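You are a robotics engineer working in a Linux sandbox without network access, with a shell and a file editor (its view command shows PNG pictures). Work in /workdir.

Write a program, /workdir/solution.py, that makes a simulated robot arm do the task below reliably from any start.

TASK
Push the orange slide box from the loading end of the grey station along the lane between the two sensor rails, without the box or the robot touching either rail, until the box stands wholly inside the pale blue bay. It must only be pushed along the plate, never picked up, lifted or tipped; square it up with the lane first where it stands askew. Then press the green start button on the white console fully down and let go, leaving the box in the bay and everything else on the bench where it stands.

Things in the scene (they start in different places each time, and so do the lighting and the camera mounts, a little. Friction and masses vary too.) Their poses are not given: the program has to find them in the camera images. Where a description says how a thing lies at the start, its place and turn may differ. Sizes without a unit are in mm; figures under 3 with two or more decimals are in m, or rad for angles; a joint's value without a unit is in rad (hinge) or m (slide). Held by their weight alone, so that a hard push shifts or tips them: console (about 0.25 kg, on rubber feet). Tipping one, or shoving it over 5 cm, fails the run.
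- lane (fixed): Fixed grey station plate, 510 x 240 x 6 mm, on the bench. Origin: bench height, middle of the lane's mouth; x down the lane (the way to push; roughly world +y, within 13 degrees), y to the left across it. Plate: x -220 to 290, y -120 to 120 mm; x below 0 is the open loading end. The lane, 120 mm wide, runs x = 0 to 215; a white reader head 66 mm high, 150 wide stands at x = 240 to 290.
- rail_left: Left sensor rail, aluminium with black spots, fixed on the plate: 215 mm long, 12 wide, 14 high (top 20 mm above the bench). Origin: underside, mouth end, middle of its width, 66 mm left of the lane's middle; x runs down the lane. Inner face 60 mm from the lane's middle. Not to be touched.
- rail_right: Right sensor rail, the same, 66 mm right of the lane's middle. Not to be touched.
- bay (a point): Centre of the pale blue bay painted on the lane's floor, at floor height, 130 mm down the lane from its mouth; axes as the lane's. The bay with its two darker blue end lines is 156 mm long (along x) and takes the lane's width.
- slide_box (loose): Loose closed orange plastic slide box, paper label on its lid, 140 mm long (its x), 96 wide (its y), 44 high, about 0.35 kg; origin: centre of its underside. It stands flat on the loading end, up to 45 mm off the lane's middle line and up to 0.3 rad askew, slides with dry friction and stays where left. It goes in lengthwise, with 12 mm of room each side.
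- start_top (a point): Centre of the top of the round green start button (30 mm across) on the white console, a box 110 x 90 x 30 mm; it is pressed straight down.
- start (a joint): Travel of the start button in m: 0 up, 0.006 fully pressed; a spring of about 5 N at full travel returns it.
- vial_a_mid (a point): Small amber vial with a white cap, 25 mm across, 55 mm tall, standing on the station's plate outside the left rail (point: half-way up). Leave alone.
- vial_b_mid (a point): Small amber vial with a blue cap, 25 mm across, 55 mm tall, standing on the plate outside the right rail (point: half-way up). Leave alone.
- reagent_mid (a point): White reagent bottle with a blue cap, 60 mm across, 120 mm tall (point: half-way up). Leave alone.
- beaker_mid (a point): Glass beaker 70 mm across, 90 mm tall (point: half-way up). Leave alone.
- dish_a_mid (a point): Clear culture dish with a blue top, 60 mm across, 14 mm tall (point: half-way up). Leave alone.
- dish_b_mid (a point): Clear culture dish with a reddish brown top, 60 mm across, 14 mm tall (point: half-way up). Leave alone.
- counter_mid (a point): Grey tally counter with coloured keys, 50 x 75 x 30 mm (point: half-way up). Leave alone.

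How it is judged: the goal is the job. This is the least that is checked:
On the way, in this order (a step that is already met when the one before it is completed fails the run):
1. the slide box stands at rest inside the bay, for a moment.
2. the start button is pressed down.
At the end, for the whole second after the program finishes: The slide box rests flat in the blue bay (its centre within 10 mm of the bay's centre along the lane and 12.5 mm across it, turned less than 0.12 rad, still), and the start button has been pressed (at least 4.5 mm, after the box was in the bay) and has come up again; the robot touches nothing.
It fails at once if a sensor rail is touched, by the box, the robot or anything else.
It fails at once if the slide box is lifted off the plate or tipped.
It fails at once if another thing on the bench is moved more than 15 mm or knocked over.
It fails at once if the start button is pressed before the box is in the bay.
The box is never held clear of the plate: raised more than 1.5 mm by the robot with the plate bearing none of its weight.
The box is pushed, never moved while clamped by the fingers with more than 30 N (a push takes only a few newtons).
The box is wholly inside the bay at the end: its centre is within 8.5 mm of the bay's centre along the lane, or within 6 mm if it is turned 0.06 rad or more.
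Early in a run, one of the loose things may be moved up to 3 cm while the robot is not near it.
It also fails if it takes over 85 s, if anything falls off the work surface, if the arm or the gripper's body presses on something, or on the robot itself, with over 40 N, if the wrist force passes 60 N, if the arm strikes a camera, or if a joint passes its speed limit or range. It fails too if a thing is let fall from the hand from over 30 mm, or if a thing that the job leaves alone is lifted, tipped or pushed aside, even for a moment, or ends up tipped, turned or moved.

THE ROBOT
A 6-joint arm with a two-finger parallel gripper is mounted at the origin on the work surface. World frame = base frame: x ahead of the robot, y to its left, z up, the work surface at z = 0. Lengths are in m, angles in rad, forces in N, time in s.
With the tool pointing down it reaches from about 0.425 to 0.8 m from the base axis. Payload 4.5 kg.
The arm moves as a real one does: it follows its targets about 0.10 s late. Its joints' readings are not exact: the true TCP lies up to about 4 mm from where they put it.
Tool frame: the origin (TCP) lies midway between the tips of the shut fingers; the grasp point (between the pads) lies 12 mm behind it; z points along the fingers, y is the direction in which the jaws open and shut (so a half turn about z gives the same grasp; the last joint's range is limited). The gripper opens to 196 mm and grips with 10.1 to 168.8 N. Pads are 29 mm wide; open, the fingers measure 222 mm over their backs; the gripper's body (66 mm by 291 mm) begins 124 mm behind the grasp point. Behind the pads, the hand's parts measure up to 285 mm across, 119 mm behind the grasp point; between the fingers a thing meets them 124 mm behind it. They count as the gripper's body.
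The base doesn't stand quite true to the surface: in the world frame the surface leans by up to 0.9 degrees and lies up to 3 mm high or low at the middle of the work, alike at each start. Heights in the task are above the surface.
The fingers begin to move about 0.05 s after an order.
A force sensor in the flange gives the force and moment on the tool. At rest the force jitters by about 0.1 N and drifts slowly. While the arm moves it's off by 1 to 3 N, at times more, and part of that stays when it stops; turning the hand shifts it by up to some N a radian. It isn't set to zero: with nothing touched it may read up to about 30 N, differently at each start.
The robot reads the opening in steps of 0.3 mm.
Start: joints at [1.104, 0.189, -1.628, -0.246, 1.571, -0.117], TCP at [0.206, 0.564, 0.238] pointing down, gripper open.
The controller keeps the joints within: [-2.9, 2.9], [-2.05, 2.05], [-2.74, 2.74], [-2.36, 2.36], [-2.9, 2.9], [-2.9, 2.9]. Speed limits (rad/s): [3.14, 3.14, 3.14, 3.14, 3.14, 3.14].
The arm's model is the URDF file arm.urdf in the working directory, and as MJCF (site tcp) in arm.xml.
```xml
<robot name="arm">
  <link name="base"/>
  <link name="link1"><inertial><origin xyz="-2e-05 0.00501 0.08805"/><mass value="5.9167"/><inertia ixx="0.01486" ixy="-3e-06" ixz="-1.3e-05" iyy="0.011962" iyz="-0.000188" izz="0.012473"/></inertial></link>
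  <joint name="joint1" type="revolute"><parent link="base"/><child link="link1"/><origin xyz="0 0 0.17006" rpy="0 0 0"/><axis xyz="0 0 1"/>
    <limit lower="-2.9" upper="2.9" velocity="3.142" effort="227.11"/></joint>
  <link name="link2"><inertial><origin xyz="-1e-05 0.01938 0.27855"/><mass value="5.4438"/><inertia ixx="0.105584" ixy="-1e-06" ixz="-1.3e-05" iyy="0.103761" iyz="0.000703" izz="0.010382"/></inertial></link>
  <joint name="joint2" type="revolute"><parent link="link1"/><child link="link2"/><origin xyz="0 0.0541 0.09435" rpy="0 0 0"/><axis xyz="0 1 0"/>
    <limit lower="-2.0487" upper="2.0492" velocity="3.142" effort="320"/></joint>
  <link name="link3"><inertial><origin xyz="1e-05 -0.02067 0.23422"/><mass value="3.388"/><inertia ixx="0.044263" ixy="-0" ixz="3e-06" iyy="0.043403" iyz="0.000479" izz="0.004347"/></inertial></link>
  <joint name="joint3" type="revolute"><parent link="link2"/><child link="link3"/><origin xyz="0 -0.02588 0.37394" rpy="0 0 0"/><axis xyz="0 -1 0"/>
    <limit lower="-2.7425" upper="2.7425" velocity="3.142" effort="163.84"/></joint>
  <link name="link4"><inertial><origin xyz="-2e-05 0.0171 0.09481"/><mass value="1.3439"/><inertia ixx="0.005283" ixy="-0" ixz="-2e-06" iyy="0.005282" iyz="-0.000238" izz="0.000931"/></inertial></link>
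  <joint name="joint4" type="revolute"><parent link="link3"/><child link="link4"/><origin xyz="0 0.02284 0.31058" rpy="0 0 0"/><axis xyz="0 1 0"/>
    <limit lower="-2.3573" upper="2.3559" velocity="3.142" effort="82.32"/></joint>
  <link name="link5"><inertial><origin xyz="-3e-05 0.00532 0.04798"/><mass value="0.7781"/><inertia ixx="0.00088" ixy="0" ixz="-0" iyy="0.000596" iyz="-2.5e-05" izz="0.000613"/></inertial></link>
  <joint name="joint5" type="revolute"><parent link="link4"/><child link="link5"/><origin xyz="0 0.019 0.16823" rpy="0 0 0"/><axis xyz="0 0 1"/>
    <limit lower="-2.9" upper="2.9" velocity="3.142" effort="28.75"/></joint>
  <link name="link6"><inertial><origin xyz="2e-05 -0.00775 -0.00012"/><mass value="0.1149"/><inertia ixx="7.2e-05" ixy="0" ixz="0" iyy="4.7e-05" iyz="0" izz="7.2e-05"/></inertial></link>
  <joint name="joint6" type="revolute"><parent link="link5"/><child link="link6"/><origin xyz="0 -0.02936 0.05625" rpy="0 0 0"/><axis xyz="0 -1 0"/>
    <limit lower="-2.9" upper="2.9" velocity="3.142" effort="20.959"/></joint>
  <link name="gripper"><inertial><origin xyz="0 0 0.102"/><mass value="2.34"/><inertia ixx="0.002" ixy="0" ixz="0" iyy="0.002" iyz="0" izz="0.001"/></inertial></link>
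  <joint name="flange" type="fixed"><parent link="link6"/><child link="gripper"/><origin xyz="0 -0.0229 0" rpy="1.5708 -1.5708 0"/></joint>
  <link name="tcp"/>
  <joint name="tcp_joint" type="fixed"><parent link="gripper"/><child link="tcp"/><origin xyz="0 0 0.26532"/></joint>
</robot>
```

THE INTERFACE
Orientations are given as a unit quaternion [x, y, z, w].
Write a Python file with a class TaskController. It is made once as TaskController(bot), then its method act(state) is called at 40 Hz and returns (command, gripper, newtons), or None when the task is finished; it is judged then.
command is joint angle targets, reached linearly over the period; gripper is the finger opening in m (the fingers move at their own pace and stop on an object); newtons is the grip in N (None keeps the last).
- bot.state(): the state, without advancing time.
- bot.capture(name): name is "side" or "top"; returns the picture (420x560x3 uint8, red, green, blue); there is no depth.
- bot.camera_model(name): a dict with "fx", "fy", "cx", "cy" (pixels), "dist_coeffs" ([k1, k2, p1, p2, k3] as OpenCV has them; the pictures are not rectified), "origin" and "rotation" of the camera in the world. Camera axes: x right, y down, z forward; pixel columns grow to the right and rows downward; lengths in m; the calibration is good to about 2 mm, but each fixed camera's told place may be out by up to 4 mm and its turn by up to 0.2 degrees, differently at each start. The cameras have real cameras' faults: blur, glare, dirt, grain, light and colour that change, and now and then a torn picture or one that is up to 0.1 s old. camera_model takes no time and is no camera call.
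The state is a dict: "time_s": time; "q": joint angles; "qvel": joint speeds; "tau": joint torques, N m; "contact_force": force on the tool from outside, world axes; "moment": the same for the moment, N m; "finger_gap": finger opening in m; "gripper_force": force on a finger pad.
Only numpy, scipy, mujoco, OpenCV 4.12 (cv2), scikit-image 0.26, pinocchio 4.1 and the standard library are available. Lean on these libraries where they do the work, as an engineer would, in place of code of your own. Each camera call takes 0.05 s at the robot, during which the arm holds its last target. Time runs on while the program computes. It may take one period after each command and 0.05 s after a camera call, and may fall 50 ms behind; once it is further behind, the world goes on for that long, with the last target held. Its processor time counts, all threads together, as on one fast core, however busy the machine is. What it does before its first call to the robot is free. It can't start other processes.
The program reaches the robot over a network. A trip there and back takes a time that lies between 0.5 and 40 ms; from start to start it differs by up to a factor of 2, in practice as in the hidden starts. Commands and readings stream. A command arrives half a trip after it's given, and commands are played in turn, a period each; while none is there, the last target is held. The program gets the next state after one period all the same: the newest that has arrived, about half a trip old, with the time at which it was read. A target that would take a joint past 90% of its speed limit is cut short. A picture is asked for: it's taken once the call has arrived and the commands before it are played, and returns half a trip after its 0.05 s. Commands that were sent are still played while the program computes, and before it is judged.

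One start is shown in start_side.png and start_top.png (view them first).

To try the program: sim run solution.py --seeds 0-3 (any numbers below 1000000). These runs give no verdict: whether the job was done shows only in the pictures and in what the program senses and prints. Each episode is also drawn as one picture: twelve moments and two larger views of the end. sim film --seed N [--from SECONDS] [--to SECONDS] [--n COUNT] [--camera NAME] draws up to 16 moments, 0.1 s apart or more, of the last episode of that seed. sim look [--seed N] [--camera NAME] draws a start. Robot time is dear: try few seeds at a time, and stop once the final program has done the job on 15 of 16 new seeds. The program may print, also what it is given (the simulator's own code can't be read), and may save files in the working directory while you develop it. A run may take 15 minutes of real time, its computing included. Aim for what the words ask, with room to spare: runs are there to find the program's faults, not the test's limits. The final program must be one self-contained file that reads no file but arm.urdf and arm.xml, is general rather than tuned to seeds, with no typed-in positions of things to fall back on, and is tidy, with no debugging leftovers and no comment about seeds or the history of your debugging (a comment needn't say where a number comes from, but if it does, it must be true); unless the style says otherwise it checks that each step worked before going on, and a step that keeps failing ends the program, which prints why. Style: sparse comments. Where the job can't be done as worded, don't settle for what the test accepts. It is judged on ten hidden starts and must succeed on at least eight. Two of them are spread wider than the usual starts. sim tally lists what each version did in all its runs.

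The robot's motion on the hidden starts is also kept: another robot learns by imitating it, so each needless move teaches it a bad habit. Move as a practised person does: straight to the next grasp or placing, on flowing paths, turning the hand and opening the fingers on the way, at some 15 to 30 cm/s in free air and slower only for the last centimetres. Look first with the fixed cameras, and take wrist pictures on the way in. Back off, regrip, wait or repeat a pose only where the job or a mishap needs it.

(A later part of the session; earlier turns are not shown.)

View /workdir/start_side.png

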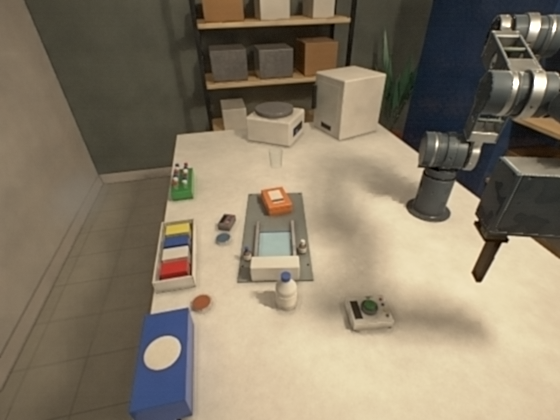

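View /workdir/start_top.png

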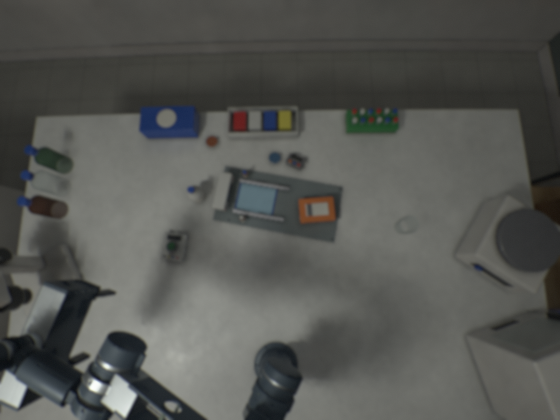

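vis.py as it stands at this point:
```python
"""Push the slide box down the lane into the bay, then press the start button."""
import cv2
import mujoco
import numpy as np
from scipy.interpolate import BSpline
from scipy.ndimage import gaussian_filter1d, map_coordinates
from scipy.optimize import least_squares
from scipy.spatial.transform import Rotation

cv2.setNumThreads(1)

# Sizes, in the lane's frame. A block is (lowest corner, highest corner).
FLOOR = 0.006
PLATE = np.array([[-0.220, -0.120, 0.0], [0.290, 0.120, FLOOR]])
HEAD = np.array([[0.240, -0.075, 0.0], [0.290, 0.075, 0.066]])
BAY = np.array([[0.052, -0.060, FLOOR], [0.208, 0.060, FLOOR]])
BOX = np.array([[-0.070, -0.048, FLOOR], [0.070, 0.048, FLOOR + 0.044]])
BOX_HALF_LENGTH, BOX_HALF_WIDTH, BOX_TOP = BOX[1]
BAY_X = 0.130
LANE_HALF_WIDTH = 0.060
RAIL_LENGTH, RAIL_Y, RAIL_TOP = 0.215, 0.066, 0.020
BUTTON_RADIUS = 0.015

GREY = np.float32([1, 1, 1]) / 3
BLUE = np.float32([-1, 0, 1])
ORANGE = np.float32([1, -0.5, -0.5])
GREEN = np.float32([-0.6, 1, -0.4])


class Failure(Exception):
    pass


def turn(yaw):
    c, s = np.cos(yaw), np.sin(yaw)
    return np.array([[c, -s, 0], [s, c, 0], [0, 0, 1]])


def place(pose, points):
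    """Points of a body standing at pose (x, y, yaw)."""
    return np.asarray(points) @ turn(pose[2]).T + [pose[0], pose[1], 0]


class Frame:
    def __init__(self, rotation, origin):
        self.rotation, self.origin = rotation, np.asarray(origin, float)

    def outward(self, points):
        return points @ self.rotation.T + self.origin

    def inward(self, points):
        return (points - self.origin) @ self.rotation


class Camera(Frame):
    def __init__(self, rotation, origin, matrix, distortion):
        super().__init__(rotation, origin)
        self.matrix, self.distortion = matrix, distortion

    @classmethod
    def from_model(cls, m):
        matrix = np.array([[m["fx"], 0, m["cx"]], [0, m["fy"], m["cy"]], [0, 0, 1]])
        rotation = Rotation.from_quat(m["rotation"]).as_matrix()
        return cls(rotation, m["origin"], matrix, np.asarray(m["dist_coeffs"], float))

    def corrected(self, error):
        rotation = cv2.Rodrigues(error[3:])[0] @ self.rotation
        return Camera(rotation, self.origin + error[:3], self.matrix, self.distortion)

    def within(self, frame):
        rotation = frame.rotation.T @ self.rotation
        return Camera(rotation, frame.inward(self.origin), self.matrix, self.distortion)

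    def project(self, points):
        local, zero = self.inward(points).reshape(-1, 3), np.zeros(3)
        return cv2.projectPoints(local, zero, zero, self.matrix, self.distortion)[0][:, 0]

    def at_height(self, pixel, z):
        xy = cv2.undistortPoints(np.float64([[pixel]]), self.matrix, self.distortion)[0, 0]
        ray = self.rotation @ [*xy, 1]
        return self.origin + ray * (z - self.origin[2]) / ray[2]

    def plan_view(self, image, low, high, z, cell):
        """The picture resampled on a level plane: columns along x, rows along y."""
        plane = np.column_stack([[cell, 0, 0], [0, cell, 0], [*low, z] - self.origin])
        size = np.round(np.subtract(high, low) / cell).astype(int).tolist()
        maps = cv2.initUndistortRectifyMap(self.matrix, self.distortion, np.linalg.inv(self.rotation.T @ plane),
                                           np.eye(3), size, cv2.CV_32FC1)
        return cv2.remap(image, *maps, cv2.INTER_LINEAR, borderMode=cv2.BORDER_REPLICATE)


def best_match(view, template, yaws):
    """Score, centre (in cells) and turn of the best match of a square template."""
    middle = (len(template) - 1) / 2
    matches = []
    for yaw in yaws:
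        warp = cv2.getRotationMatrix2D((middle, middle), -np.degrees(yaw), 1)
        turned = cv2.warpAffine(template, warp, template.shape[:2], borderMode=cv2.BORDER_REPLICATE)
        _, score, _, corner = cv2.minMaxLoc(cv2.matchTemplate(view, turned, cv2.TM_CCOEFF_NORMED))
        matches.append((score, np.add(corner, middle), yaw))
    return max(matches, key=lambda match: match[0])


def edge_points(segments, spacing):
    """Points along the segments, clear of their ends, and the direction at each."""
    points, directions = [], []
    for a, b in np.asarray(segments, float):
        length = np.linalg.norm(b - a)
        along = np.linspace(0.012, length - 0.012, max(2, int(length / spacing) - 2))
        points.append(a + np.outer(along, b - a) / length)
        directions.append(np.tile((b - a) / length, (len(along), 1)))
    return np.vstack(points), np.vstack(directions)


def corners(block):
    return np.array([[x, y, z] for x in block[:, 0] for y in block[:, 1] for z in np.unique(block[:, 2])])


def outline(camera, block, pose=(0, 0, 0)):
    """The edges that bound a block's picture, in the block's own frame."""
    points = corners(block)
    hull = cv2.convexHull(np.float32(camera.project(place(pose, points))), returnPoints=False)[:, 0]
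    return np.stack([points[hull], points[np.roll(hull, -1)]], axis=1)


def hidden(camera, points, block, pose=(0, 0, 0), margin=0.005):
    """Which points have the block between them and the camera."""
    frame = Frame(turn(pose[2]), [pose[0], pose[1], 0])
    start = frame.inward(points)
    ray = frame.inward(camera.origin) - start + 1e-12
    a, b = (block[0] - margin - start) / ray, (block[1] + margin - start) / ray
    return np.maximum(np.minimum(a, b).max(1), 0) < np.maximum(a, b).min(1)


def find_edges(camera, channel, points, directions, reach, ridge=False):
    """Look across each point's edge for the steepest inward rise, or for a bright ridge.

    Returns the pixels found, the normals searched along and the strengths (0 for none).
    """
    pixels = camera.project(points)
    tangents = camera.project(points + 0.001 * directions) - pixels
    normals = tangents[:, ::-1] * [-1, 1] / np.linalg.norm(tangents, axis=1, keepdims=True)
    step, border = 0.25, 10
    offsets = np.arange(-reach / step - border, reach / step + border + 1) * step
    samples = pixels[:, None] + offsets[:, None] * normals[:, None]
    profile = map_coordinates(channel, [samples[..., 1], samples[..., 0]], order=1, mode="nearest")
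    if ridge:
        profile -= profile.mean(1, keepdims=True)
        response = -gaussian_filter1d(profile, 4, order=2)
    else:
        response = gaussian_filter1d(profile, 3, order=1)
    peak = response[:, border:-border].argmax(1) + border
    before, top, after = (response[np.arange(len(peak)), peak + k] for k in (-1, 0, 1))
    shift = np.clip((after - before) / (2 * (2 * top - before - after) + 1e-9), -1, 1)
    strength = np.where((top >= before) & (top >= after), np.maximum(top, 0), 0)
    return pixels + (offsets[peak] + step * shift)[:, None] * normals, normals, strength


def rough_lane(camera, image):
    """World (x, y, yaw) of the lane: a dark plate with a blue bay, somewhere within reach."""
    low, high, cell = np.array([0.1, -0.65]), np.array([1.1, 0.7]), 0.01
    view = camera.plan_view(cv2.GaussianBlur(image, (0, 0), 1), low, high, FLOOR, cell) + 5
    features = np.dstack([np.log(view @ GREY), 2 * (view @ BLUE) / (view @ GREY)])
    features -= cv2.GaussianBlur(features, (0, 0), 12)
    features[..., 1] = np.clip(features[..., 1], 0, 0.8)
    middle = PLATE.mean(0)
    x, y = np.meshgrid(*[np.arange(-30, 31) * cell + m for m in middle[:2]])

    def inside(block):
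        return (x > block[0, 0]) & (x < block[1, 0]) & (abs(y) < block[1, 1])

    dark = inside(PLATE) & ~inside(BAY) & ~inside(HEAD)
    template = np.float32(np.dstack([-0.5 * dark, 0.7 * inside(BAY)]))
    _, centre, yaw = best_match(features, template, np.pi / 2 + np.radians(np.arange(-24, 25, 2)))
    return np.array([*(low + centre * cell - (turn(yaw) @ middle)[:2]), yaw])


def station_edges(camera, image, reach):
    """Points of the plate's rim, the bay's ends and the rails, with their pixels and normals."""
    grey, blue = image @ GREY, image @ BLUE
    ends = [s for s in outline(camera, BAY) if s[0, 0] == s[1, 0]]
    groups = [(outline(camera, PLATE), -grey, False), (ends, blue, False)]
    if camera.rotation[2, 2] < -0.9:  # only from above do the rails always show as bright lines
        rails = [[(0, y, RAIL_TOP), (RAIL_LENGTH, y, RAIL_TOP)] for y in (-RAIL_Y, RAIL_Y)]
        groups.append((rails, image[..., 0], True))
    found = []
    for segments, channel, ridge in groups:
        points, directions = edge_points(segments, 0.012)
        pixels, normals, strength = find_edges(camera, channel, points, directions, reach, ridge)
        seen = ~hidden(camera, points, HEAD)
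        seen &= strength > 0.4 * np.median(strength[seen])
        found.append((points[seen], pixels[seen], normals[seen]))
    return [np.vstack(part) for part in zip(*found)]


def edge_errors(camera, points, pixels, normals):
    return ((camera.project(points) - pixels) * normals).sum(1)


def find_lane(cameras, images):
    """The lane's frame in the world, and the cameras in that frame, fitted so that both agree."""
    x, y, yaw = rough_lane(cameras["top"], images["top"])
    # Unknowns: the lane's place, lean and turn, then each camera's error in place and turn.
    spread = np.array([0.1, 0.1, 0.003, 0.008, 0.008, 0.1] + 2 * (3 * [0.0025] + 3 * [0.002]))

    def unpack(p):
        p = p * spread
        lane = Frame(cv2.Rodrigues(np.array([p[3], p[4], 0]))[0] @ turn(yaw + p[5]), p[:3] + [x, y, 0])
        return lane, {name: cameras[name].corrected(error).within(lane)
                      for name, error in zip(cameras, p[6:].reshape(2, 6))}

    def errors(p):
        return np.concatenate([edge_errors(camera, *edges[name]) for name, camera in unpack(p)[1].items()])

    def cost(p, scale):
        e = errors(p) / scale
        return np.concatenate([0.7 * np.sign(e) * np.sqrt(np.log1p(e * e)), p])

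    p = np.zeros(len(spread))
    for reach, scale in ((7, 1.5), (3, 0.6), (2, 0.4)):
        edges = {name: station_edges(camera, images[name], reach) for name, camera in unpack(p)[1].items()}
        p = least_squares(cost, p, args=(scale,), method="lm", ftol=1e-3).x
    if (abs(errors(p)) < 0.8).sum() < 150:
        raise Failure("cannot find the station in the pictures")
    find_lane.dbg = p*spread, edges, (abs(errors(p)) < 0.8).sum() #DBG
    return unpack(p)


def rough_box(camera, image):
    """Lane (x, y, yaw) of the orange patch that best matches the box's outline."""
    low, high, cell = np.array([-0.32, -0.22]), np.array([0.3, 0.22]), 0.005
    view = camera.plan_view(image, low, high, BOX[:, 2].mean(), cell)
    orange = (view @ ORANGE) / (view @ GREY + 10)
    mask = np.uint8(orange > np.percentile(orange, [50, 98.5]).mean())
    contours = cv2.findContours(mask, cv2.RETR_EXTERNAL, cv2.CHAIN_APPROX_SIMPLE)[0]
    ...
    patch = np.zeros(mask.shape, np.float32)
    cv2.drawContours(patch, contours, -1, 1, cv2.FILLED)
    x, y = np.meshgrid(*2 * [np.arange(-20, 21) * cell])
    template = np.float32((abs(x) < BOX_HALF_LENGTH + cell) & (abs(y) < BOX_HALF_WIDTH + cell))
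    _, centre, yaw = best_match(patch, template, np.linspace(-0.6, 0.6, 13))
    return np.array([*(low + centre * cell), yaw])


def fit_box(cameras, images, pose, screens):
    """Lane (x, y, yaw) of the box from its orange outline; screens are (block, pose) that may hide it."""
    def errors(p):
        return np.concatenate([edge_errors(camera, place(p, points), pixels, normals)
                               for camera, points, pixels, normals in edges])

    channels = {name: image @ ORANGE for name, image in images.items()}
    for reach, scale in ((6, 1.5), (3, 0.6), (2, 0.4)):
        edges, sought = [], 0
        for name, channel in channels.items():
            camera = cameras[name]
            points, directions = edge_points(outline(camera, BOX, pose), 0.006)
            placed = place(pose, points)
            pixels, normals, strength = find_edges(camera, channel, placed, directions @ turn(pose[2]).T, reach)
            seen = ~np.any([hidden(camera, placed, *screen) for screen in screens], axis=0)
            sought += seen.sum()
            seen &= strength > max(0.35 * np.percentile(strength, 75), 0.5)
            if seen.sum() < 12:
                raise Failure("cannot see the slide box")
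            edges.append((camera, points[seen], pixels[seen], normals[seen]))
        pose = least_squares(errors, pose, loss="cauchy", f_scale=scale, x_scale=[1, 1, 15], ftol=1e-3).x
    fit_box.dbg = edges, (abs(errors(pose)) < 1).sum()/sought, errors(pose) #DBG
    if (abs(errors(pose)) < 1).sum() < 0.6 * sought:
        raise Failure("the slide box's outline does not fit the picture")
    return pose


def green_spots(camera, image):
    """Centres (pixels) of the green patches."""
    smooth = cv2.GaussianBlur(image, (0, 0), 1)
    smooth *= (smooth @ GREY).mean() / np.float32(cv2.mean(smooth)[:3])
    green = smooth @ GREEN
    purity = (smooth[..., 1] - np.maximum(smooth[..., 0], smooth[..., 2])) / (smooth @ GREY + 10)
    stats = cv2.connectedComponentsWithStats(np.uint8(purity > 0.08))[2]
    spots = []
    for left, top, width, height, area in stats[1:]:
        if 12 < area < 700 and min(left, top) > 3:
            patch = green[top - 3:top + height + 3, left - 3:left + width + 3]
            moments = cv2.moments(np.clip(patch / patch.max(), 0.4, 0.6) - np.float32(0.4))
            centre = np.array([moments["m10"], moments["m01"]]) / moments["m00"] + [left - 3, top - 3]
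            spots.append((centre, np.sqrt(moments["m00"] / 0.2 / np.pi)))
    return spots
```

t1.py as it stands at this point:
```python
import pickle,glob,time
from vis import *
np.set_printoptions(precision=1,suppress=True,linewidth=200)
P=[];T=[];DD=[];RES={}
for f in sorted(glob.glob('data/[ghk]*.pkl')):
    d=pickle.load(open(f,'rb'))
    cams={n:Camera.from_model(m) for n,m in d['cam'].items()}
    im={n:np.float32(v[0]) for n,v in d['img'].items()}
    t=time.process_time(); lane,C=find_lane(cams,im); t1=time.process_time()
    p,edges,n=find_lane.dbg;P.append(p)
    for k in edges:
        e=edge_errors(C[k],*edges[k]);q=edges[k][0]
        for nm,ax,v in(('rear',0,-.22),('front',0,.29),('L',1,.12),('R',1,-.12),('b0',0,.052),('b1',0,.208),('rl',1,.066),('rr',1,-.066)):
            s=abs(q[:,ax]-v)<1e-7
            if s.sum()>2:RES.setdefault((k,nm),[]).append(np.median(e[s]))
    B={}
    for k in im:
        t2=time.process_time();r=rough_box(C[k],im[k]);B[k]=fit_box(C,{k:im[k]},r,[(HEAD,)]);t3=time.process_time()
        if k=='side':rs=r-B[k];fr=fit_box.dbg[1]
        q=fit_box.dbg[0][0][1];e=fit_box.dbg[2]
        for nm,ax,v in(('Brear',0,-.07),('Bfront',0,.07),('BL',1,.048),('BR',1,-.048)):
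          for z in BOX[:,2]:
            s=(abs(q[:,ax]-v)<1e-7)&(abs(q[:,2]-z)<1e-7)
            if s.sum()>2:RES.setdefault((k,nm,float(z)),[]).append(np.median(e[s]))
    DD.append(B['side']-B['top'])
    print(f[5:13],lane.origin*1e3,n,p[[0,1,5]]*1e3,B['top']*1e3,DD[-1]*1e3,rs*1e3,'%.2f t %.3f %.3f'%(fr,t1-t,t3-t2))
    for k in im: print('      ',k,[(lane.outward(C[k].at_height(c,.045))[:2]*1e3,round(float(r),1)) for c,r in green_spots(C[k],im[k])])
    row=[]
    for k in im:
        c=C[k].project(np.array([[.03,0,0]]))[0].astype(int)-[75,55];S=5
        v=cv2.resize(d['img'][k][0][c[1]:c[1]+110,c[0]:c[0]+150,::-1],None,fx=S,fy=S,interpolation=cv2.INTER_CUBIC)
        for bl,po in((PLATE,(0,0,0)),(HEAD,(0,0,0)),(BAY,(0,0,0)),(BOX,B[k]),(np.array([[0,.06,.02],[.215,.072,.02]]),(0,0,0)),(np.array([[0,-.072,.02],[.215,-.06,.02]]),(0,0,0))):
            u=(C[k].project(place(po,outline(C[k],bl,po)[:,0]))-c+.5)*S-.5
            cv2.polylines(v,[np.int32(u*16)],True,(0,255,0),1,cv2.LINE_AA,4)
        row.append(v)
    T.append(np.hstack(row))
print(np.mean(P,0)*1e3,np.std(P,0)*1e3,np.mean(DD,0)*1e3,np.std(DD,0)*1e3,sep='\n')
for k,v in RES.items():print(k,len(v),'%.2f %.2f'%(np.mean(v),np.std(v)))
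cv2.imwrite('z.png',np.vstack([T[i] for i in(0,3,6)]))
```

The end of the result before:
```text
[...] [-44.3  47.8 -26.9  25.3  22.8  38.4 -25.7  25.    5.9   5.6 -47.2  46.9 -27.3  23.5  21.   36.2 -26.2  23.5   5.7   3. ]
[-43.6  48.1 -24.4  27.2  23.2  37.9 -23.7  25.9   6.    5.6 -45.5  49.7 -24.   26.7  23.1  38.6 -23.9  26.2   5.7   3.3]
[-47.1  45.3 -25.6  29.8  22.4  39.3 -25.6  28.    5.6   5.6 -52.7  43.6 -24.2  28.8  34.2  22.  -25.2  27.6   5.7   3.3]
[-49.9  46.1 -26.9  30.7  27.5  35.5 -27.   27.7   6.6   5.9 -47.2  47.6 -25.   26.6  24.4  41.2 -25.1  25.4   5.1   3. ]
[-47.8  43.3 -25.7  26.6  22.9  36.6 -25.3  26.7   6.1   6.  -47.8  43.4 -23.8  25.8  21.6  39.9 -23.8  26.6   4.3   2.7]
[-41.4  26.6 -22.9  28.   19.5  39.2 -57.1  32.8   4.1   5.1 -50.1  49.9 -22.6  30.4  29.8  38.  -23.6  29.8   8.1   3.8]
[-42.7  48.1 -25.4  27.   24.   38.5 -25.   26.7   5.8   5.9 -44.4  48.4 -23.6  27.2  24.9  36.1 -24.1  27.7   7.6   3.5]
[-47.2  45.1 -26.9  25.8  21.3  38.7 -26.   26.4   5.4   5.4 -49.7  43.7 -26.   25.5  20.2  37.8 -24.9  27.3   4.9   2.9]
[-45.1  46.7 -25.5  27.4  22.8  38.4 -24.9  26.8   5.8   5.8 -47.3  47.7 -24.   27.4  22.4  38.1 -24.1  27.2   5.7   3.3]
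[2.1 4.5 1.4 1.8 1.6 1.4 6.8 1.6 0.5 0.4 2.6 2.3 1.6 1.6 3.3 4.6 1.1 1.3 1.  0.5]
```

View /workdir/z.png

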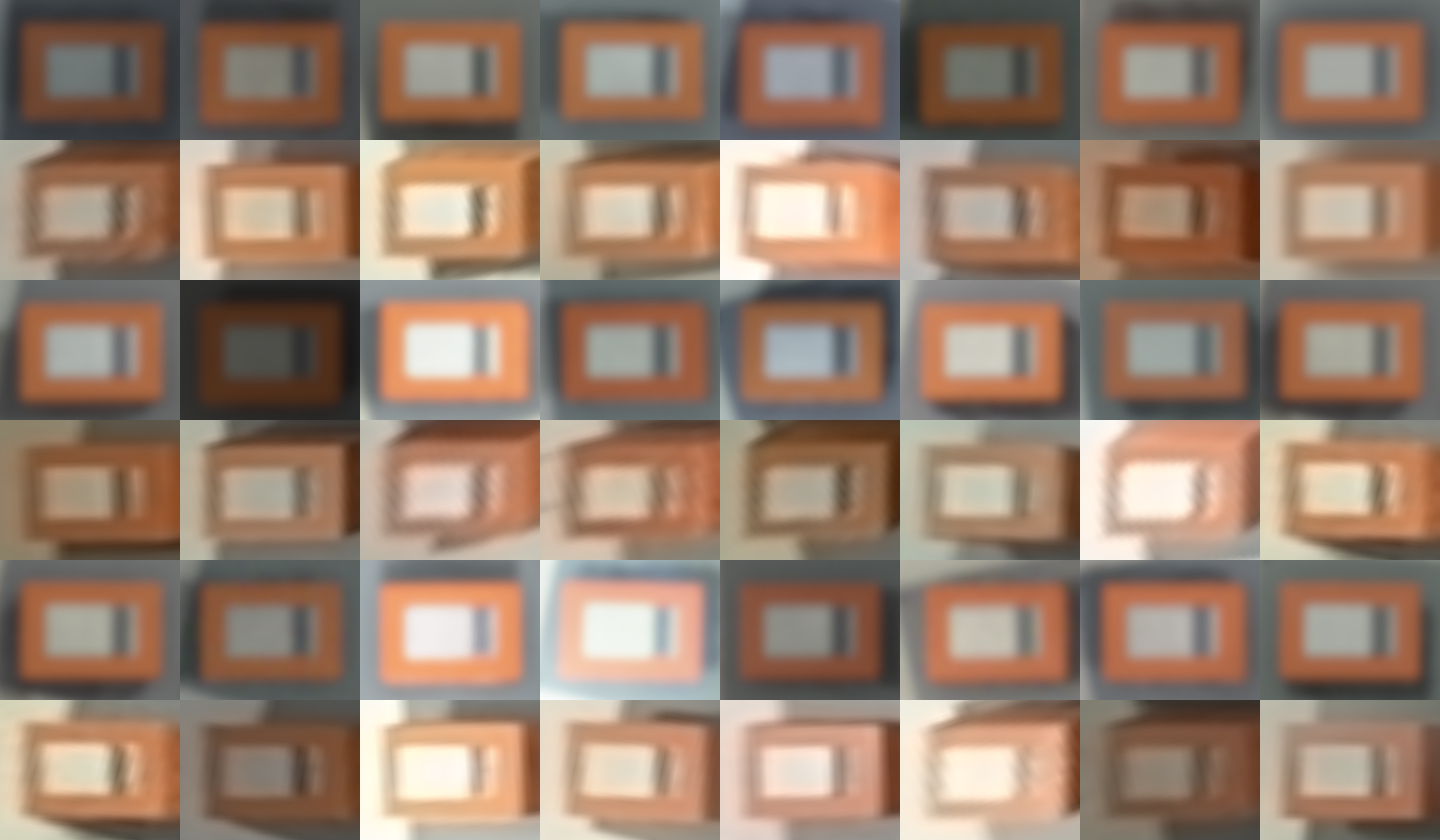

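```bash
cd /workdir; python3 - <<'E'
s=open('vis.py').read()
s=s.replace("from scipy.spatial.transform import Rotation\n","from scipy.spatial.transform import Rotation\nfrom scipy.special import ndtr\n")
s=s.replace("BAY_X =","LABEL = np.array([[-0.046, -0.026], [0.046, 0.026]])\nLABEL_STRIPE = np.array([[0.022, -0.026], [0.038, 0.026]])\nBAY_X =")
s=s.replace("GREY = np.float32([1, 1, 1]) / 3","GREY = np.float32([0.3, 0.59, 0.11])")
a=s.index("def best_match");b=s.index("def edge_points")
s=s[:a]+'''def inside(points, block, blur):
    """How far (0 to 1) each point lies within a block's blurred plan."""
    xy = points[..., :2]
    return (ndtr((xy - block[0, :2]) / blur) - ndtr((xy - block[1, :2]) / blur)).prod(-1)


def search(camera, features, pattern, extent, z, centre, reach, yaws, cell):
    """Pose (x, y, yaw), within reach of centre, at which a level pattern best matches the picture."""
    grid = np.dstack(np.meshgrid(*[np.arange(a, b + cell / 2, cell) for a, b in extent.T]))
    template = np.float32(pattern(grid))
    matches = []
    for yaw in yaws:
        frame = Frame.at([*centre, yaw])
        view = camera.within(frame).plan_view(features, extent[0] - reach, extent[1] + reach, z, cell)
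        _, score, _, corner = cv2.minMaxLoc(cv2.matchTemplate(view, template, cv2.TM_CCOEFF_NORMED))
        x, y, _ = frame.outward(np.append(np.multiply(corner, cell) - reach, 0))
        matches.append((score, x, y, yaw))
    return np.array(max(matches)[1:])


'''+s[b:]
a=s.index("def place");b=s.index("class Frame");s=s[:a]+s[b:]
s=s.replace('''    def outward(self''','''    @staticmethod
    def at(pose):
        return Frame(turn(pose[2]), [pose[0], pose[1], 0])

    def outward(self''')
a=s.index("def corners");b=s.index("    start = frame.inward(points)")
s=s[:a]+'''def corners(block):
    return np.array([[x, y, z] for x in block[:, 0] for y in block[:, 1] for z in np.unique(block[:, 2])])


def outline(camera, block):
    """The edges that bound a block's picture."""
    points = corners(block)
    hull = cv2.convexHull(np.float32(camera.project(points)), returnPoints=False)[:, 0]
    return np.stack([points[hull], points[np.roll(hull, -1)]], axis=1)


def hidden(camera, points, block, pose=(0, 0, 0), margin=0.005):
    """Which points have the block between them and the camera."""
    frame = Frame.at(pose)
'''+s[b:]
a=s.index("def rough_lane");b=s.index("def station_edges")
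s=s[:a]+'''def rough_lane(camera, image):
    """World (x, y, yaw) of the lane: a dark plate with a blue bay, somewhere within the arm's reach."""
    def pattern(grid):
        plate, bay, head = (inside(grid, block, 0.005) for block in (PLATE, BAY, HEAD))
        return np.dstack([-0.5 * (plate - bay - head), 0.7 * bay])

    smooth = cv2.GaussianBlur(image, (0, 0), 1) + 5
    grey = smooth @ GREY
    features = np.dstack([np.log(grey), 2 * (smooth @ BLUE) / grey])
    extent = PLATE[:, :2] + [[-0.04], [0.04]]
    yaws = np.pi / 2 + np.radians(np.arange(-24, 25, 2))
    return search(camera, features, pattern, extent, FLOOR, (np.mean(REACH), 0), 0.35, yaws, 0.01)


'''+s[b:]
s=s.replace("BUTTON_RADIUS = 0.015","BUTTON_RADIUS = 0.015\nCONSOLE_HEIGHT = 0.030\nREACH = (0.425, 0.8)")
a=s.index("def rough_box");b=s.index("def green_spots")
s=s[:a]+'''def find_box(camera, image, guess, reach, twist, screens):
    """Lane (x, y, yaw) of the box, from the label on its lid; screens are (block, pose) that may hide it."""
    def pattern(grid):
        label, stripe = inside(grid, LABEL, 0.004), inside(grid, LABEL_STRIPE, 0.004)
        return np.dstack([label - 1.2 * stripe, -0.4 * inside(grid, LABEL, 0.009)])

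    grey, orange = image @ GREY, image @ ORANGE
    lid = BOX[:, :2] + [[0.010], [-0.010]]
    yaws = guess[2] + np.arange(-twist, twist + 0.01, 0.1)
    pose = search(camera, np.dstack([grey, 0.4 * orange]), pattern, lid, BOX_TOP, guess[:2], reach, yaws, 0.004)
    pixels = np.mgrid[-32:33, -32:33].reshape(2, -1).T + camera.project(np.append(pose[:2], BOX_TOP)).astype(int)
    pixels = pixels.clip(0, np.subtract(grey.shape[::-1], 1))
    points = camera.at_height(pixels, BOX_TOP)
    seen = ~np.any([hidden(camera, points, *screen) for screen in screens], axis=0)

    def errors(p, where, shades):
        local = Frame.at(p).inward(where)
        label, stripe = inside(local, LABEL, p[3:]), inside(local, LABEL_STRIPE, p[3:])
        terms = np.column_stack([label, stripe, local])
        return terms @ np.linalg.lstsq(terms, shades, rcond=None)[0] - shades

    p = np.append(pose, [0.005, 0.004])  # the last two are the blur along and across the box
    for _ in range(2):
        used = seen & (inside(Frame.at(p).inward(points), lid, 0.001) > 0.5)
        if used.sum() < 80:
            raise Failure("the slide box is hidden")
        shades = np.log(grey[pixels[used, 1], pixels[used, 0]] + 30)
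        fit = least_squares(errors, p, args=(points[used], shades), loss="soft_l1", f_scale=0.3 * shades.std() + 1e-6,
                            x_scale=[1, 1, 20, 1, 1], ftol=1e-3, max_nfev=12)
        p = fit.x
    find_box.dbg = fit.fun.var() / shades.var(), p[3:], pose #DBG
    if not fit.fun.var() < 0.4 * shades.var() or abs(p[3:]).max() > 0.012:
        raise Failure("cannot find the slide box in the picture")
    return p[:3]


'''+s[b:]
s=s.replace('''    def at_height(self, pixel, z):
        xy = cv2.undistortPoints(np.float64([[pixel]]), self.matrix, self.distortion)[0, 0]
        ray = self.rotation @ [*xy, 1]
        return self.origin + ray * (z - self.origin[2]) / ray[2]
''','''    def at_height(self, pixels, z):
        xy = cv2.undistortPoints(np.float64(pixels).reshape(-1, 1, 2), self.matrix, self.distortion)
        rays = cv2.convertPointsToHomogeneous(xy)[:, 0] @ self.rotation.T
        return self.origin + rays * (z - self.origin[2]) / rays[:, 2:]
''')
s+='''

def find_button(cameras, images):
    """Lane (x, y, z) of the green patch of a button's size that both cameras see at the same place."""
    heights = np.arange(CONSOLE_HEIGHT, CONSOLE_HEIGHT + 0.035, 0.0005)[:, None]
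    top, side = ([cameras[name].at_height(pixel, heights) for pixel in button_spots(cameras[name], images[name])]
                 for name in ("top", "side"))
    pairs = np.array([[a, b] for a in top for b in side]).reshape(-1, 2, len(heights), 3)
    misses = np.linalg.norm(pairs[:, 0] - pairs[:, 1], axis=-1)
    if misses.min(initial=1) > 0.012:
        raise Failure("cannot find the start button in the pictures")
    find_button.dbg = misses.min() #DBG
    return pairs.mean(1).reshape(-1, 3)[misses.argmin()]
'''
a=s.index("def green_spots");b=s.index("def find_button")
s=s[:a]+'''def button_spots(camera, image):
    """Centres (pixels) of the green patches of about the button's size."""
    smooth = cv2.GaussianBlur(image, (0, 0), 1)
    surroundings = cv2.medianBlur(np.uint8(smooth[::6, ::6]), 11)
    balanced = (smooth + 5) / cv2.resize(np.float32(surroundings) + 5, image.shape[1::-1])
    green = balanced[..., 1] - np.maximum(balanced[..., 0], balanced[..., 2])
    patches = cv2.connectedComponentsWithStats(np.uint8(green > 0.07 * (balanced @ GREY + 0.1)))[2][1:]
    spots = []
    for left, top, width, height, _ in patches[(patches[:, 4] > 10) & (patches[:, :2].min(1) > 3)]:
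        patch = green[top - 3:top + height + 3, left - 3:left + width + 3]
        moments = cv2.moments(np.clip(5 * patch / patch.max() - 2, 0, 1))
        centre = np.array([moments["m10"], moments["m01"]]) / moments["m00"] + [left - 3, top - 3]
        depth = camera.inward(camera.at_height(centre, CONSOLE_HEIGHT))[0, 2]
        radius = np.sqrt(moments["m00"] / np.pi) * depth / camera.matrix[0, 0]
        if 0.6 < radius / BUTTON_RADIUS < 1.4:
            spots.append(centre)
            button_spots.dbg.append((radius*1e3, 100*(patch/(balanced @ GREY + .1)[top - 3:top + height + 3, left - 3:left + width + 3]).max())) #DBG
    return spots
button_spots.dbg=[] #DBG


'''+s[b:]
open('vis.py','w').write(s)
E
cat > t1.py <<'E'
import pickle,glob,time
from vis import *
np.set_printoptions(precision=1,suppress=True,linewidth=220)
P=[];DD=[];RES={};Z=[]
for f in sorted(glob.glob('data/[ghk]*.pkl')):
    d=pickle.load(open(f,'rb'))
    cams={n:Camera.from_model(m) for n,m in d['cam'].items()}
    im={n:np.float32(v[0]) for n,v in d['img'].items()}
    t=time.process_time(); lane,C=find_lane(cams,im); t1=time.process_time()
    p,edges,n=find_lane.dbg;P.append(p)
    for k in edges:
        e=edge_errors(C[k],*edges[k]);q=edges[k][0]
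        for nm,ax,v in(('rear',0,-.22),('front',0,.29),('L',1,.12),('R',1,-.12),('b0',0,.052),('b1',0,.208),('rl',1,.066),('rr',1,-.066)):
            s=abs(q[:,ax]-v)<1e-7
            if s.sum()>2:RES.setdefault((k,nm),[]).append(np.median(e[s]))
    B={};q=[]
    for k in im:
        t2=time.process_time();B[k]=find_box(C[k],im[k],np.array([-.11,0,0]),.11,.6,[(HEAD,)]);t3=time.process_time();q.append(find_box.dbg[0]*100)
    DD.append(B['side']-B['top']);button_spots.dbg.clear()
    b=find_button(C,im);t4=time.process_time()
    print(f[5:13],n,p[[0,1,5]]*1e3,B['top']*1e3,DD[-1]*1e3,np.array(q),b*1e3,'%.1f t %.3f %.3f %.3f'%(find_button.dbg*1e3,t1-t,t3-t2,t4-t3),np.ravel(button_spots.dbg))
print(np.mean(P,0)*1e3,np.std(P,0)*1e3,np.mean(DD,0)*1e3,np.std(DD,0)*1e3,sep='\n')
for k,v in RES.items():print(k,len(v),'%.2f %.2f'%(np.mean(v),np.std(v)))
E
python3 t1.py
```

```text
g0.02533 218 [-2.4 -2.2 21.7] [-121.3   -7.1  -54.6] [-2.4  1.7 -1.2] [2.1 0.5] [ 481.8 -134.3   47. ] 0.9 t 0.092 0.026 0.014 [19.7  8.7 19.4  7.9 12.4 28.9 10.4 12.1 15.7 20.4 15.6 27.5]
g0.04125 227 [ -5.1  -0.6 -20. ] [-104.5   12.7 -106.4] [1.1 0.9 0. ] [2.2 1.2] [448.2 208.7  43. ] 4.4 t 0.095 0.027 0.012 [13.2 10.4 10.6 21.3 10.3 23.8 17.3  8.8 10.9 11.7 16.4  9.5 13.2 38.7 20.   7.5 11.9 17.7 10.3 12. ]
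g0.04501 222 [ 3.9 -6.8 19.2] [-121.8   33.   202.9] [-1.8 -0.1 -1.1] [2.7 0.6] [416.  118.2  44. ] 0.6 t 0.092 0.026 0.008 [13.7 35.8 14.5  8.5 14.9 30.3]
g0.04513 228 [ 3.1  1.  -4.5] [-108.2   36.5  138.3] [-2.4  0.5  1.8] [1.7 0.6] [518.5 146.4  46.5] 1.5 t 0.100 0.027 0.012 [15.1 11.6 12.4 28.6 15.2 11.4 12.3 24.6 14.4 11.6 14.2 28.  15.3 12.8 10.  10. ]
g0.04540 231 [-2.1 -6.4  9. ] [-127.6  -10.4 -266.8] [-5.8  0.3 -7.3] [6.8 0.5] [503.6  93.9  45. ] 3.4 t 0.091 0.026 0.009 [13.5 26.9 16.3 31.1 15.  26.1]
g0.05304 232 [ 2.9  1.6 -6.9] [-114.3   20.7 -261.3] [  0.3   0.1 -11.4] [1.7 0.6] [468.8 242.3  40.5] 1.1 t 0.085 0.025 0.009 [13.  23.1 10.6 10.7 14.5 18.  14.6 26.9]
g0.05404 234 [ -4.7  -3.  -11. ] [-113.6  -10.2 -194.7] [-1.6 -0.2  8.9] [2.4 0.4] [458.8 245.   48.5] 3.0 t 0.093 0.025 0.012 [ 9.6 20.6 10.1 22.   9.2 20.1  9.7 16.1 13.2 37.3 16.1 10.1 14.4 15.2 12.  20.7]
g0.05644 234 [ 9.6  4.  32.4] [-125.7   -7.1 -203.1] [ 1.3  1.3 -5.9] [2.9 0.7] [528.6  69.5  38. ] 3.6 t 0.091 0.024 0.010 [16.5 10.1 18.6 11.5 13.  30.6 16.7 16.2 15.  32.2 10.4 11.7  9.7  9. ]
h0.02998 225 [ 2.4 -4.7 19.9] [-107.4   -8.8  -83. ] [0.7 0.7 0.6] [3.9 0.9] [364.8 146.   43. ] 1.6 t 0.086 0.026 0.010 [19.2 33.6 18.3 22.5 13.  26.6  9.  25.3 13.7 22.4 13.6 34.4 14.8 18.2]
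h0.05148 240 [-1.8  0.5 16. ] [-110.7   37.6  252.7] [-2.5  0.4  4.5] [2.2 1.8] [553.1 -19.8  48.5] 1.0 t 0.094 0.027 0.008 [13.6 31.1 14.2 24.7 13.7 22.5]
k0.01721 232 [1.6 3.4 8.6] [-123.4  -10.2   69.7] [-2.9  1.1  5.4] [3.4 0.3] [565.5  12.4  47. ] 2.6 t 0.090 0.026 0.008 [14.4 30.  14.9 26.9 13.8 21.7 11.4 10.4]
k0.02803 223 [ -7.7   0.8 -24.2] [-119.2  -38.2  284.6] [ 0.7  1.4 -8.9] [3.3 0.9] [399.1  78.7  38. ] 2.0 t 0.088 0.028 0.011 [20.8  7.4 12.6 22.2 16.9 19.4 13.  29.8 13.3 12.2 17.3 12.9]
k0.03187 233 [ 1.9  8.  -2.4] [-121.3  -24.4 -230.2] [-0.   0.2  7.1] [3.7 0.5] [495.8  37.7  43.5] 2.2 t 0.092 0.026 0.008 [14.  31.8 18.7  9.1 13.3  9.1 14.6 23.7]
k0.03192 214 [ -0.5  -4.8 -16.1] [-113.4    3.   144.5] [-3.5  0.9  1.9] [7.1 0.8] [ 569.1 -160.6   45. ] 0.2 t 0.088 0.027 0.011 [14.6  8.6 18.3 13.1 18.8 10.8 13.4 32.1 16.2  8.8 14.7 29.3]
k0.03226 225 [-1.1 -7.3 27.9] [-113.5   43.3 -224.1] [ -2.2  -0.6 -10.6] [2.7 0.3] [453.5 146.5  46.5] 1.4 t 0.085 0.028 0.008 [19.7  8.7 12.5 27.9 14.   8.9 13.5 17.2 14.6 26. ]
k0.03531 229 [-4.4 -4.1 -2. ] [-126.8   40.2 -299.7] [ 0.1  0.1 -5.8] [2.  0.6] [373.5 173.   41.5] 4.0 t 0.091 0.026 0.010 [19.7 13.2 12.9 11.4 19.6 14.2 13.3 24.7]
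k0.03918 232 [ 0.1 -1.8 25.5] [-106.     6.5   37. ] [-3.1  0.1  9.5] [5.3 1.6] [393.  239.5  48. ] 1.2 t 0.087 0.026 0.009 [17.2  8.8 10.3 16.9  9.2 17.7  9.7 17.5 10.8 17.1 13.  36.4 12.  10.8 18.4  9.1 14.5 10.7 13.9 20.2]
Traceback (most recent call last):
  File "/workdir/t1.py", line 20, in <module>
    b=find_button(C,im);t4=time.process_time()
  File "/workdir/vis.py", line 301, in find_button
    raise Failure("cannot find the start button in the pictures")
vis.Failure: cannot find the start button in the pictures
```

```bash
cd /workdir; python3 - <<'E'
import pickle,glob,cv2,numpy as np
F=sorted(glob.glob('data/[ghk]*.pkl'))
cv2.imwrite('z.png',np.vstack([np.hstack([pickle.load(open(F[i],'rb'))['img'][k][0] for i in(17,19,13)]) for k in('side','top')])[...,::-1])
E
```

View /workdir/z.png

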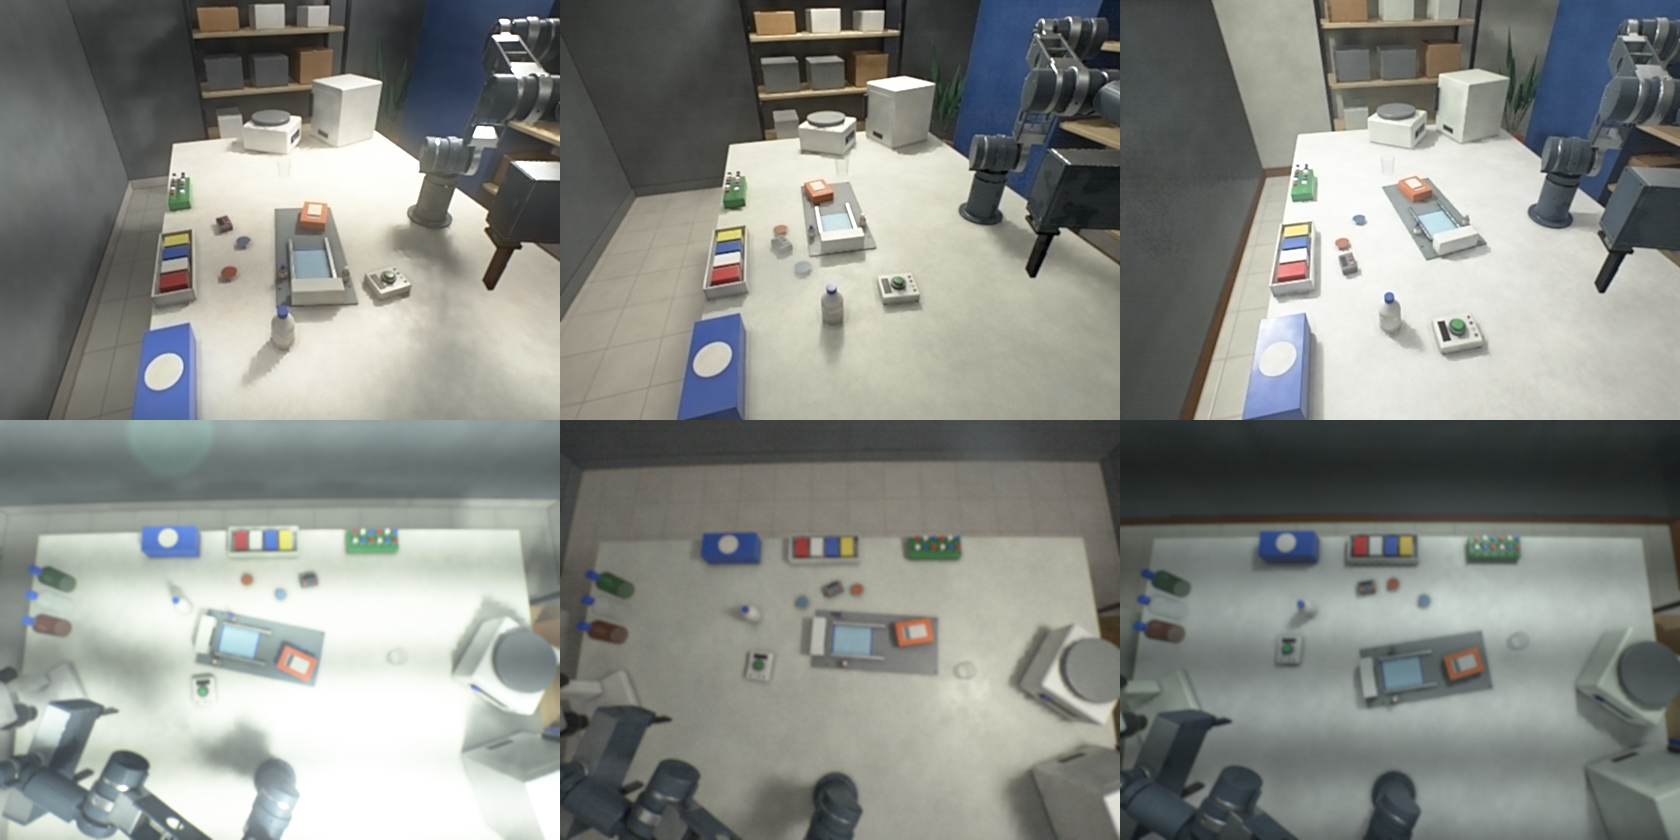

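```bash
cd /workdir; python3 - <<'E'
s=open('vis.py').read()
s=s[:s.index("def button_spots")]+'''def find_button(cameras, images, lane, centre, reach):
    """Lane (x, y) of the button-sized spot, near centre, that is greenest against its surroundings."""
    cell = 0.003
    maps = []
    for name, image in images.items():
        view = np.log(cameras[name].plan_view(image, centre - reach, centre + reach, BUTTON_TOP, cell) + 20)
        spot = cv2.GaussianBlur(view, (0, 0), BUTTON_RADIUS / 2 / cell) - cv2.blur(view, (25, 25))
        maps.append(np.maximum(spot[..., 1] - np.maximum(spot[..., 0], spot[..., 2]), 0))
    grid = centre - reach + cell * np.dstack(np.indices(maps[0].shape)[::-1])
    reachable = np.linalg.norm(grid - lane.inward(np.zeros(3))[:2], axis=-1) < REACH[1] + 0.03
    reachable &= np.linalg.norm(grid - lane.inward(np.zeros(3))[:2], axis=-1) > REACH[0] - 0.03
    green = np.linalg.norm(maps, axis=0) * reachable
    peak = grid.reshape(-1, 2)[green.argmax()]
    near = np.linalg.norm(grid - peak, axis=-1) < 1.5 * BUTTON_RADIUS
    find_button.dbg = np.array([green.max(), green[~near].max()] + [m[near].max() for m in maps]) #DBG
    if green.max() < 0.07:
        raise Failure("cannot find the start button in the pictures")
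    return np.average(grid[near], axis=0, weights=np.maximum(green[near] - green.max() / 2, 0))
'''
s=s.replace("CONSOLE_HEIGHT = 0.030","BUTTON_TOP = 0.046").replace("GREEN = np.float32([-0.6, 1, -0.4])\n","")
open('vis.py','w').write(s)
t=open('t1.py').read()
t=t.replace(";button_spots.dbg.clear()","").replace("find_button(C,im)","find_button(C,im,lane,np.array([.3,.05]),.5)").replace("'%.1f t %.3f %.3f %.3f'%(find_button.dbg*1e3,","'t %.3f %.3f %.3f'%(").replace("np.ravel(button_spots.dbg)","find_button.dbg*100")
open('t1.py','w').write(t)
E
python3 t1.py
```

```text
g0.02533 218 [-2.4 -2.2 21.7] [-121.3   -7.1  -54.6] [-2.4  1.7 -1.2] [2.1 0.5] [ 481.4 -134.5] t 0.084 0.024 0.016 [22.5  1.5 16.1 15.7]
g0.04125 227 [ -5.1  -0.6 -20. ] [-104.5   12.7 -106.4] [1.1 0.9 0. ] [2.2 1.2] [446.6 206.9] t 0.084 0.024 0.015 [28.   3.1 13.1 25.6]
g0.04501 222 [ 3.9 -6.8 19.2] [-121.8   33.   202.9] [-1.8 -0.1 -1.1] [2.7 0.6] [415.6 118.3] t 0.084 0.024 0.015 [32.4  5.9 20.6 25.2]
g0.04513 228 [ 3.1  1.  -4.5] [-108.2   36.5  138.3] [-2.4  0.5  1.8] [1.7 0.6] [518.6 145.8] t 0.093 0.026 0.014 [28.2  4.4 19.9 20.1]
g0.04540 231 [-2.1 -6.4  9. ] [-127.6  -10.4 -266.8] [-5.8  0.3 -7.3] [6.8 0.5] [503.8  92.9] t 0.081 0.024 0.015 [25.5  5.1 17.7 19.1]
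g0.05304 232 [ 2.9  1.6 -6.9] [-114.3   20.7 -261.3] [  0.3   0.1 -11.4] [1.7 0.6] [470.4 241.1] t 0.079 0.023 0.014 [21.6  6.7 17.9 14. ]
g0.05404 234 [ -4.7  -3.  -11. ] [-113.6  -10.2 -194.7] [-1.6 -0.2  8.9] [2.4 0.4] [459.3 243.6] t 0.084 0.023 0.015 [26.7  1.6 13.1 23.4]
g0.05644 234 [ 9.6  4.  32.4] [-125.7   -7.1 -203.1] [ 1.3  1.3 -5.9] [2.9 0.7] [527.6  67.9] t 0.084 0.023 0.015 [26.7  9.3 19.5 21.5]
h0.02998 225 [ 2.4 -4.7 19.9] [-107.4   -8.8  -83. ] [0.7 0.7 0.6] [3.9 0.9] [364.4 144.8] t 0.080 0.024 0.017 [20.9  3.6 10.1 19.1]
h0.05148 240 [-1.8  0.5 16. ] [-110.7   37.6  252.7] [-2.5  0.4  4.5] [2.2 1.8] [552.6 -20.5] t 0.092 0.025 0.015 [27.5  3.1 15.9 22.5]
k0.01721 232 [1.6 3.4 8.6] [-123.4  -10.2   69.7] [-2.9  1.1  5.4] [3.4 0.3] [565.1  11.1] t 0.085 0.025 0.016 [23.6  2.5 13.8 19.1]
k0.02803 223 [ -7.7   0.8 -24.2] [-119.2  -38.2  284.6] [ 0.7  1.4 -8.9] [3.3 0.9] [396.3  78.2] t 0.084 0.027 0.015 [23.4  5.8  7.2 23.1]
k0.03187 233 [ 1.9  8.  -2.4] [-121.3  -24.4 -230.2] [-0.   0.2  7.1] [3.7 0.5] [496.2  37.2] t 0.082 0.023 0.014 [27.3  6.1 16.2 22.5]
k0.03192 214 [ -0.5  -4.8 -16.1] [-113.4    3.   144.5] [-3.5  0.9  1.9] [7.1 0.8] [ 569.7 -160.7] t 0.079 0.025 0.015 [28.6  4.3 19.3 21.6]
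k0.03226 225 [-1.1 -7.3 27.9] [-113.5   43.3 -224.1] [ -2.2  -0.6 -10.6] [2.7 0.3] [453.4 146.7] t 0.082 0.027 0.015 [26.9  2.5 17.7 20.3]
k0.03531 229 [-4.4 -4.1 -2. ] [-126.8   40.2 -299.7] [ 0.1  0.1 -5.8] [2.  0.6] [377.  171.7] t 0.086 0.025 0.014 [17.1  3.9 15.9  7.5]
k0.03918 232 [ 0.1 -1.8 25.5] [-106.     6.5   37. ] [-3.1  0.1  9.5] [5.3 1.6] [393.2 238.6] t 0.083 0.025 0.014 [29.1  2.2 13.9 25.6]
k0.04380 222 [ 9.7 -7.7 37.2] [-125.7   39.3 -236. ] [ 1.7  0.5 15.8] [3.7 2.5] [220.4 224.1] t 0.093 0.027 0.015 [18.3  2.1  4.4 18.1]
k0.04474 229 [ 6.4 -0.3 15.9] [-121.7   19.3   24.4] [-0.1  1.   0. ] [4.1 0.8] [395.4 152. ] t 0.084 0.023 0.015 [26.   5.9 14.4 22.1]
k0.04514 232 [5.3 3.7 1. ] [-114.3  -43.2  206.6] [-2.5  1.1 15. ] [7.4 0.5] [490.5 127.7] t 0.088 0.023 0.015 [26.7  6.  11.1 25.2]
k0.05104 234 [ 4.2 -3.  19.3] [-116.7  -32.7  198.6] [-1.4  0.9 18.8] [2.2 0.9] [594.1 124.3] t 0.081 0.024 0.014 [22.5  1.9 11.3 19.5]
k0.05658 223 [ 0.7 -0.3  8. ] [-115.5  -32.6  -85.8] [-1.2  0.6 -9.6] [2.7 0.4] [423.  103.9] t 0.091 0.023 0.014 [29.5  2.7 19.  22.7]
[ 1.  -1.4  1.  -1.1 -0.2  7.9 -0.8  0.1  0.6 -0.2  0.4 -0.1  0.8 -0.1 -1.2 -0.  -0.5 -0.4]
[ 4.5  4.   2.4  3.6  3.2 16.9  1.1  0.9  1.3  0.7  0.5  0.8  1.1  0.9  1.8  0.8  0.9  0.6]
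[-1.3  0.6  1.2]
[1.8 0.6 8.6]
('side', 'rear') 22 -0.07 0.06
('side', 'front') 22 0.38 0.46
('side', 'L') 22 -0.02 0.06
('side', 'R') 22 -0.01 0.06
('side', 'b0') 22 1.18 0.52
('top', 'rear') 22 -0.01 0.05
('top', 'front') 22 -0.08 0.19
('top', 'L') 22 0.05 0.15
('top', 'R') 22 0.03 0.10
('top', 'b0') 22 1.19 0.31
('top', 'b1') 22 1.12 0.25
('top', 'rl') 22 0.03 0.19
('top', 'rr') 22 -0.02 0.18
```

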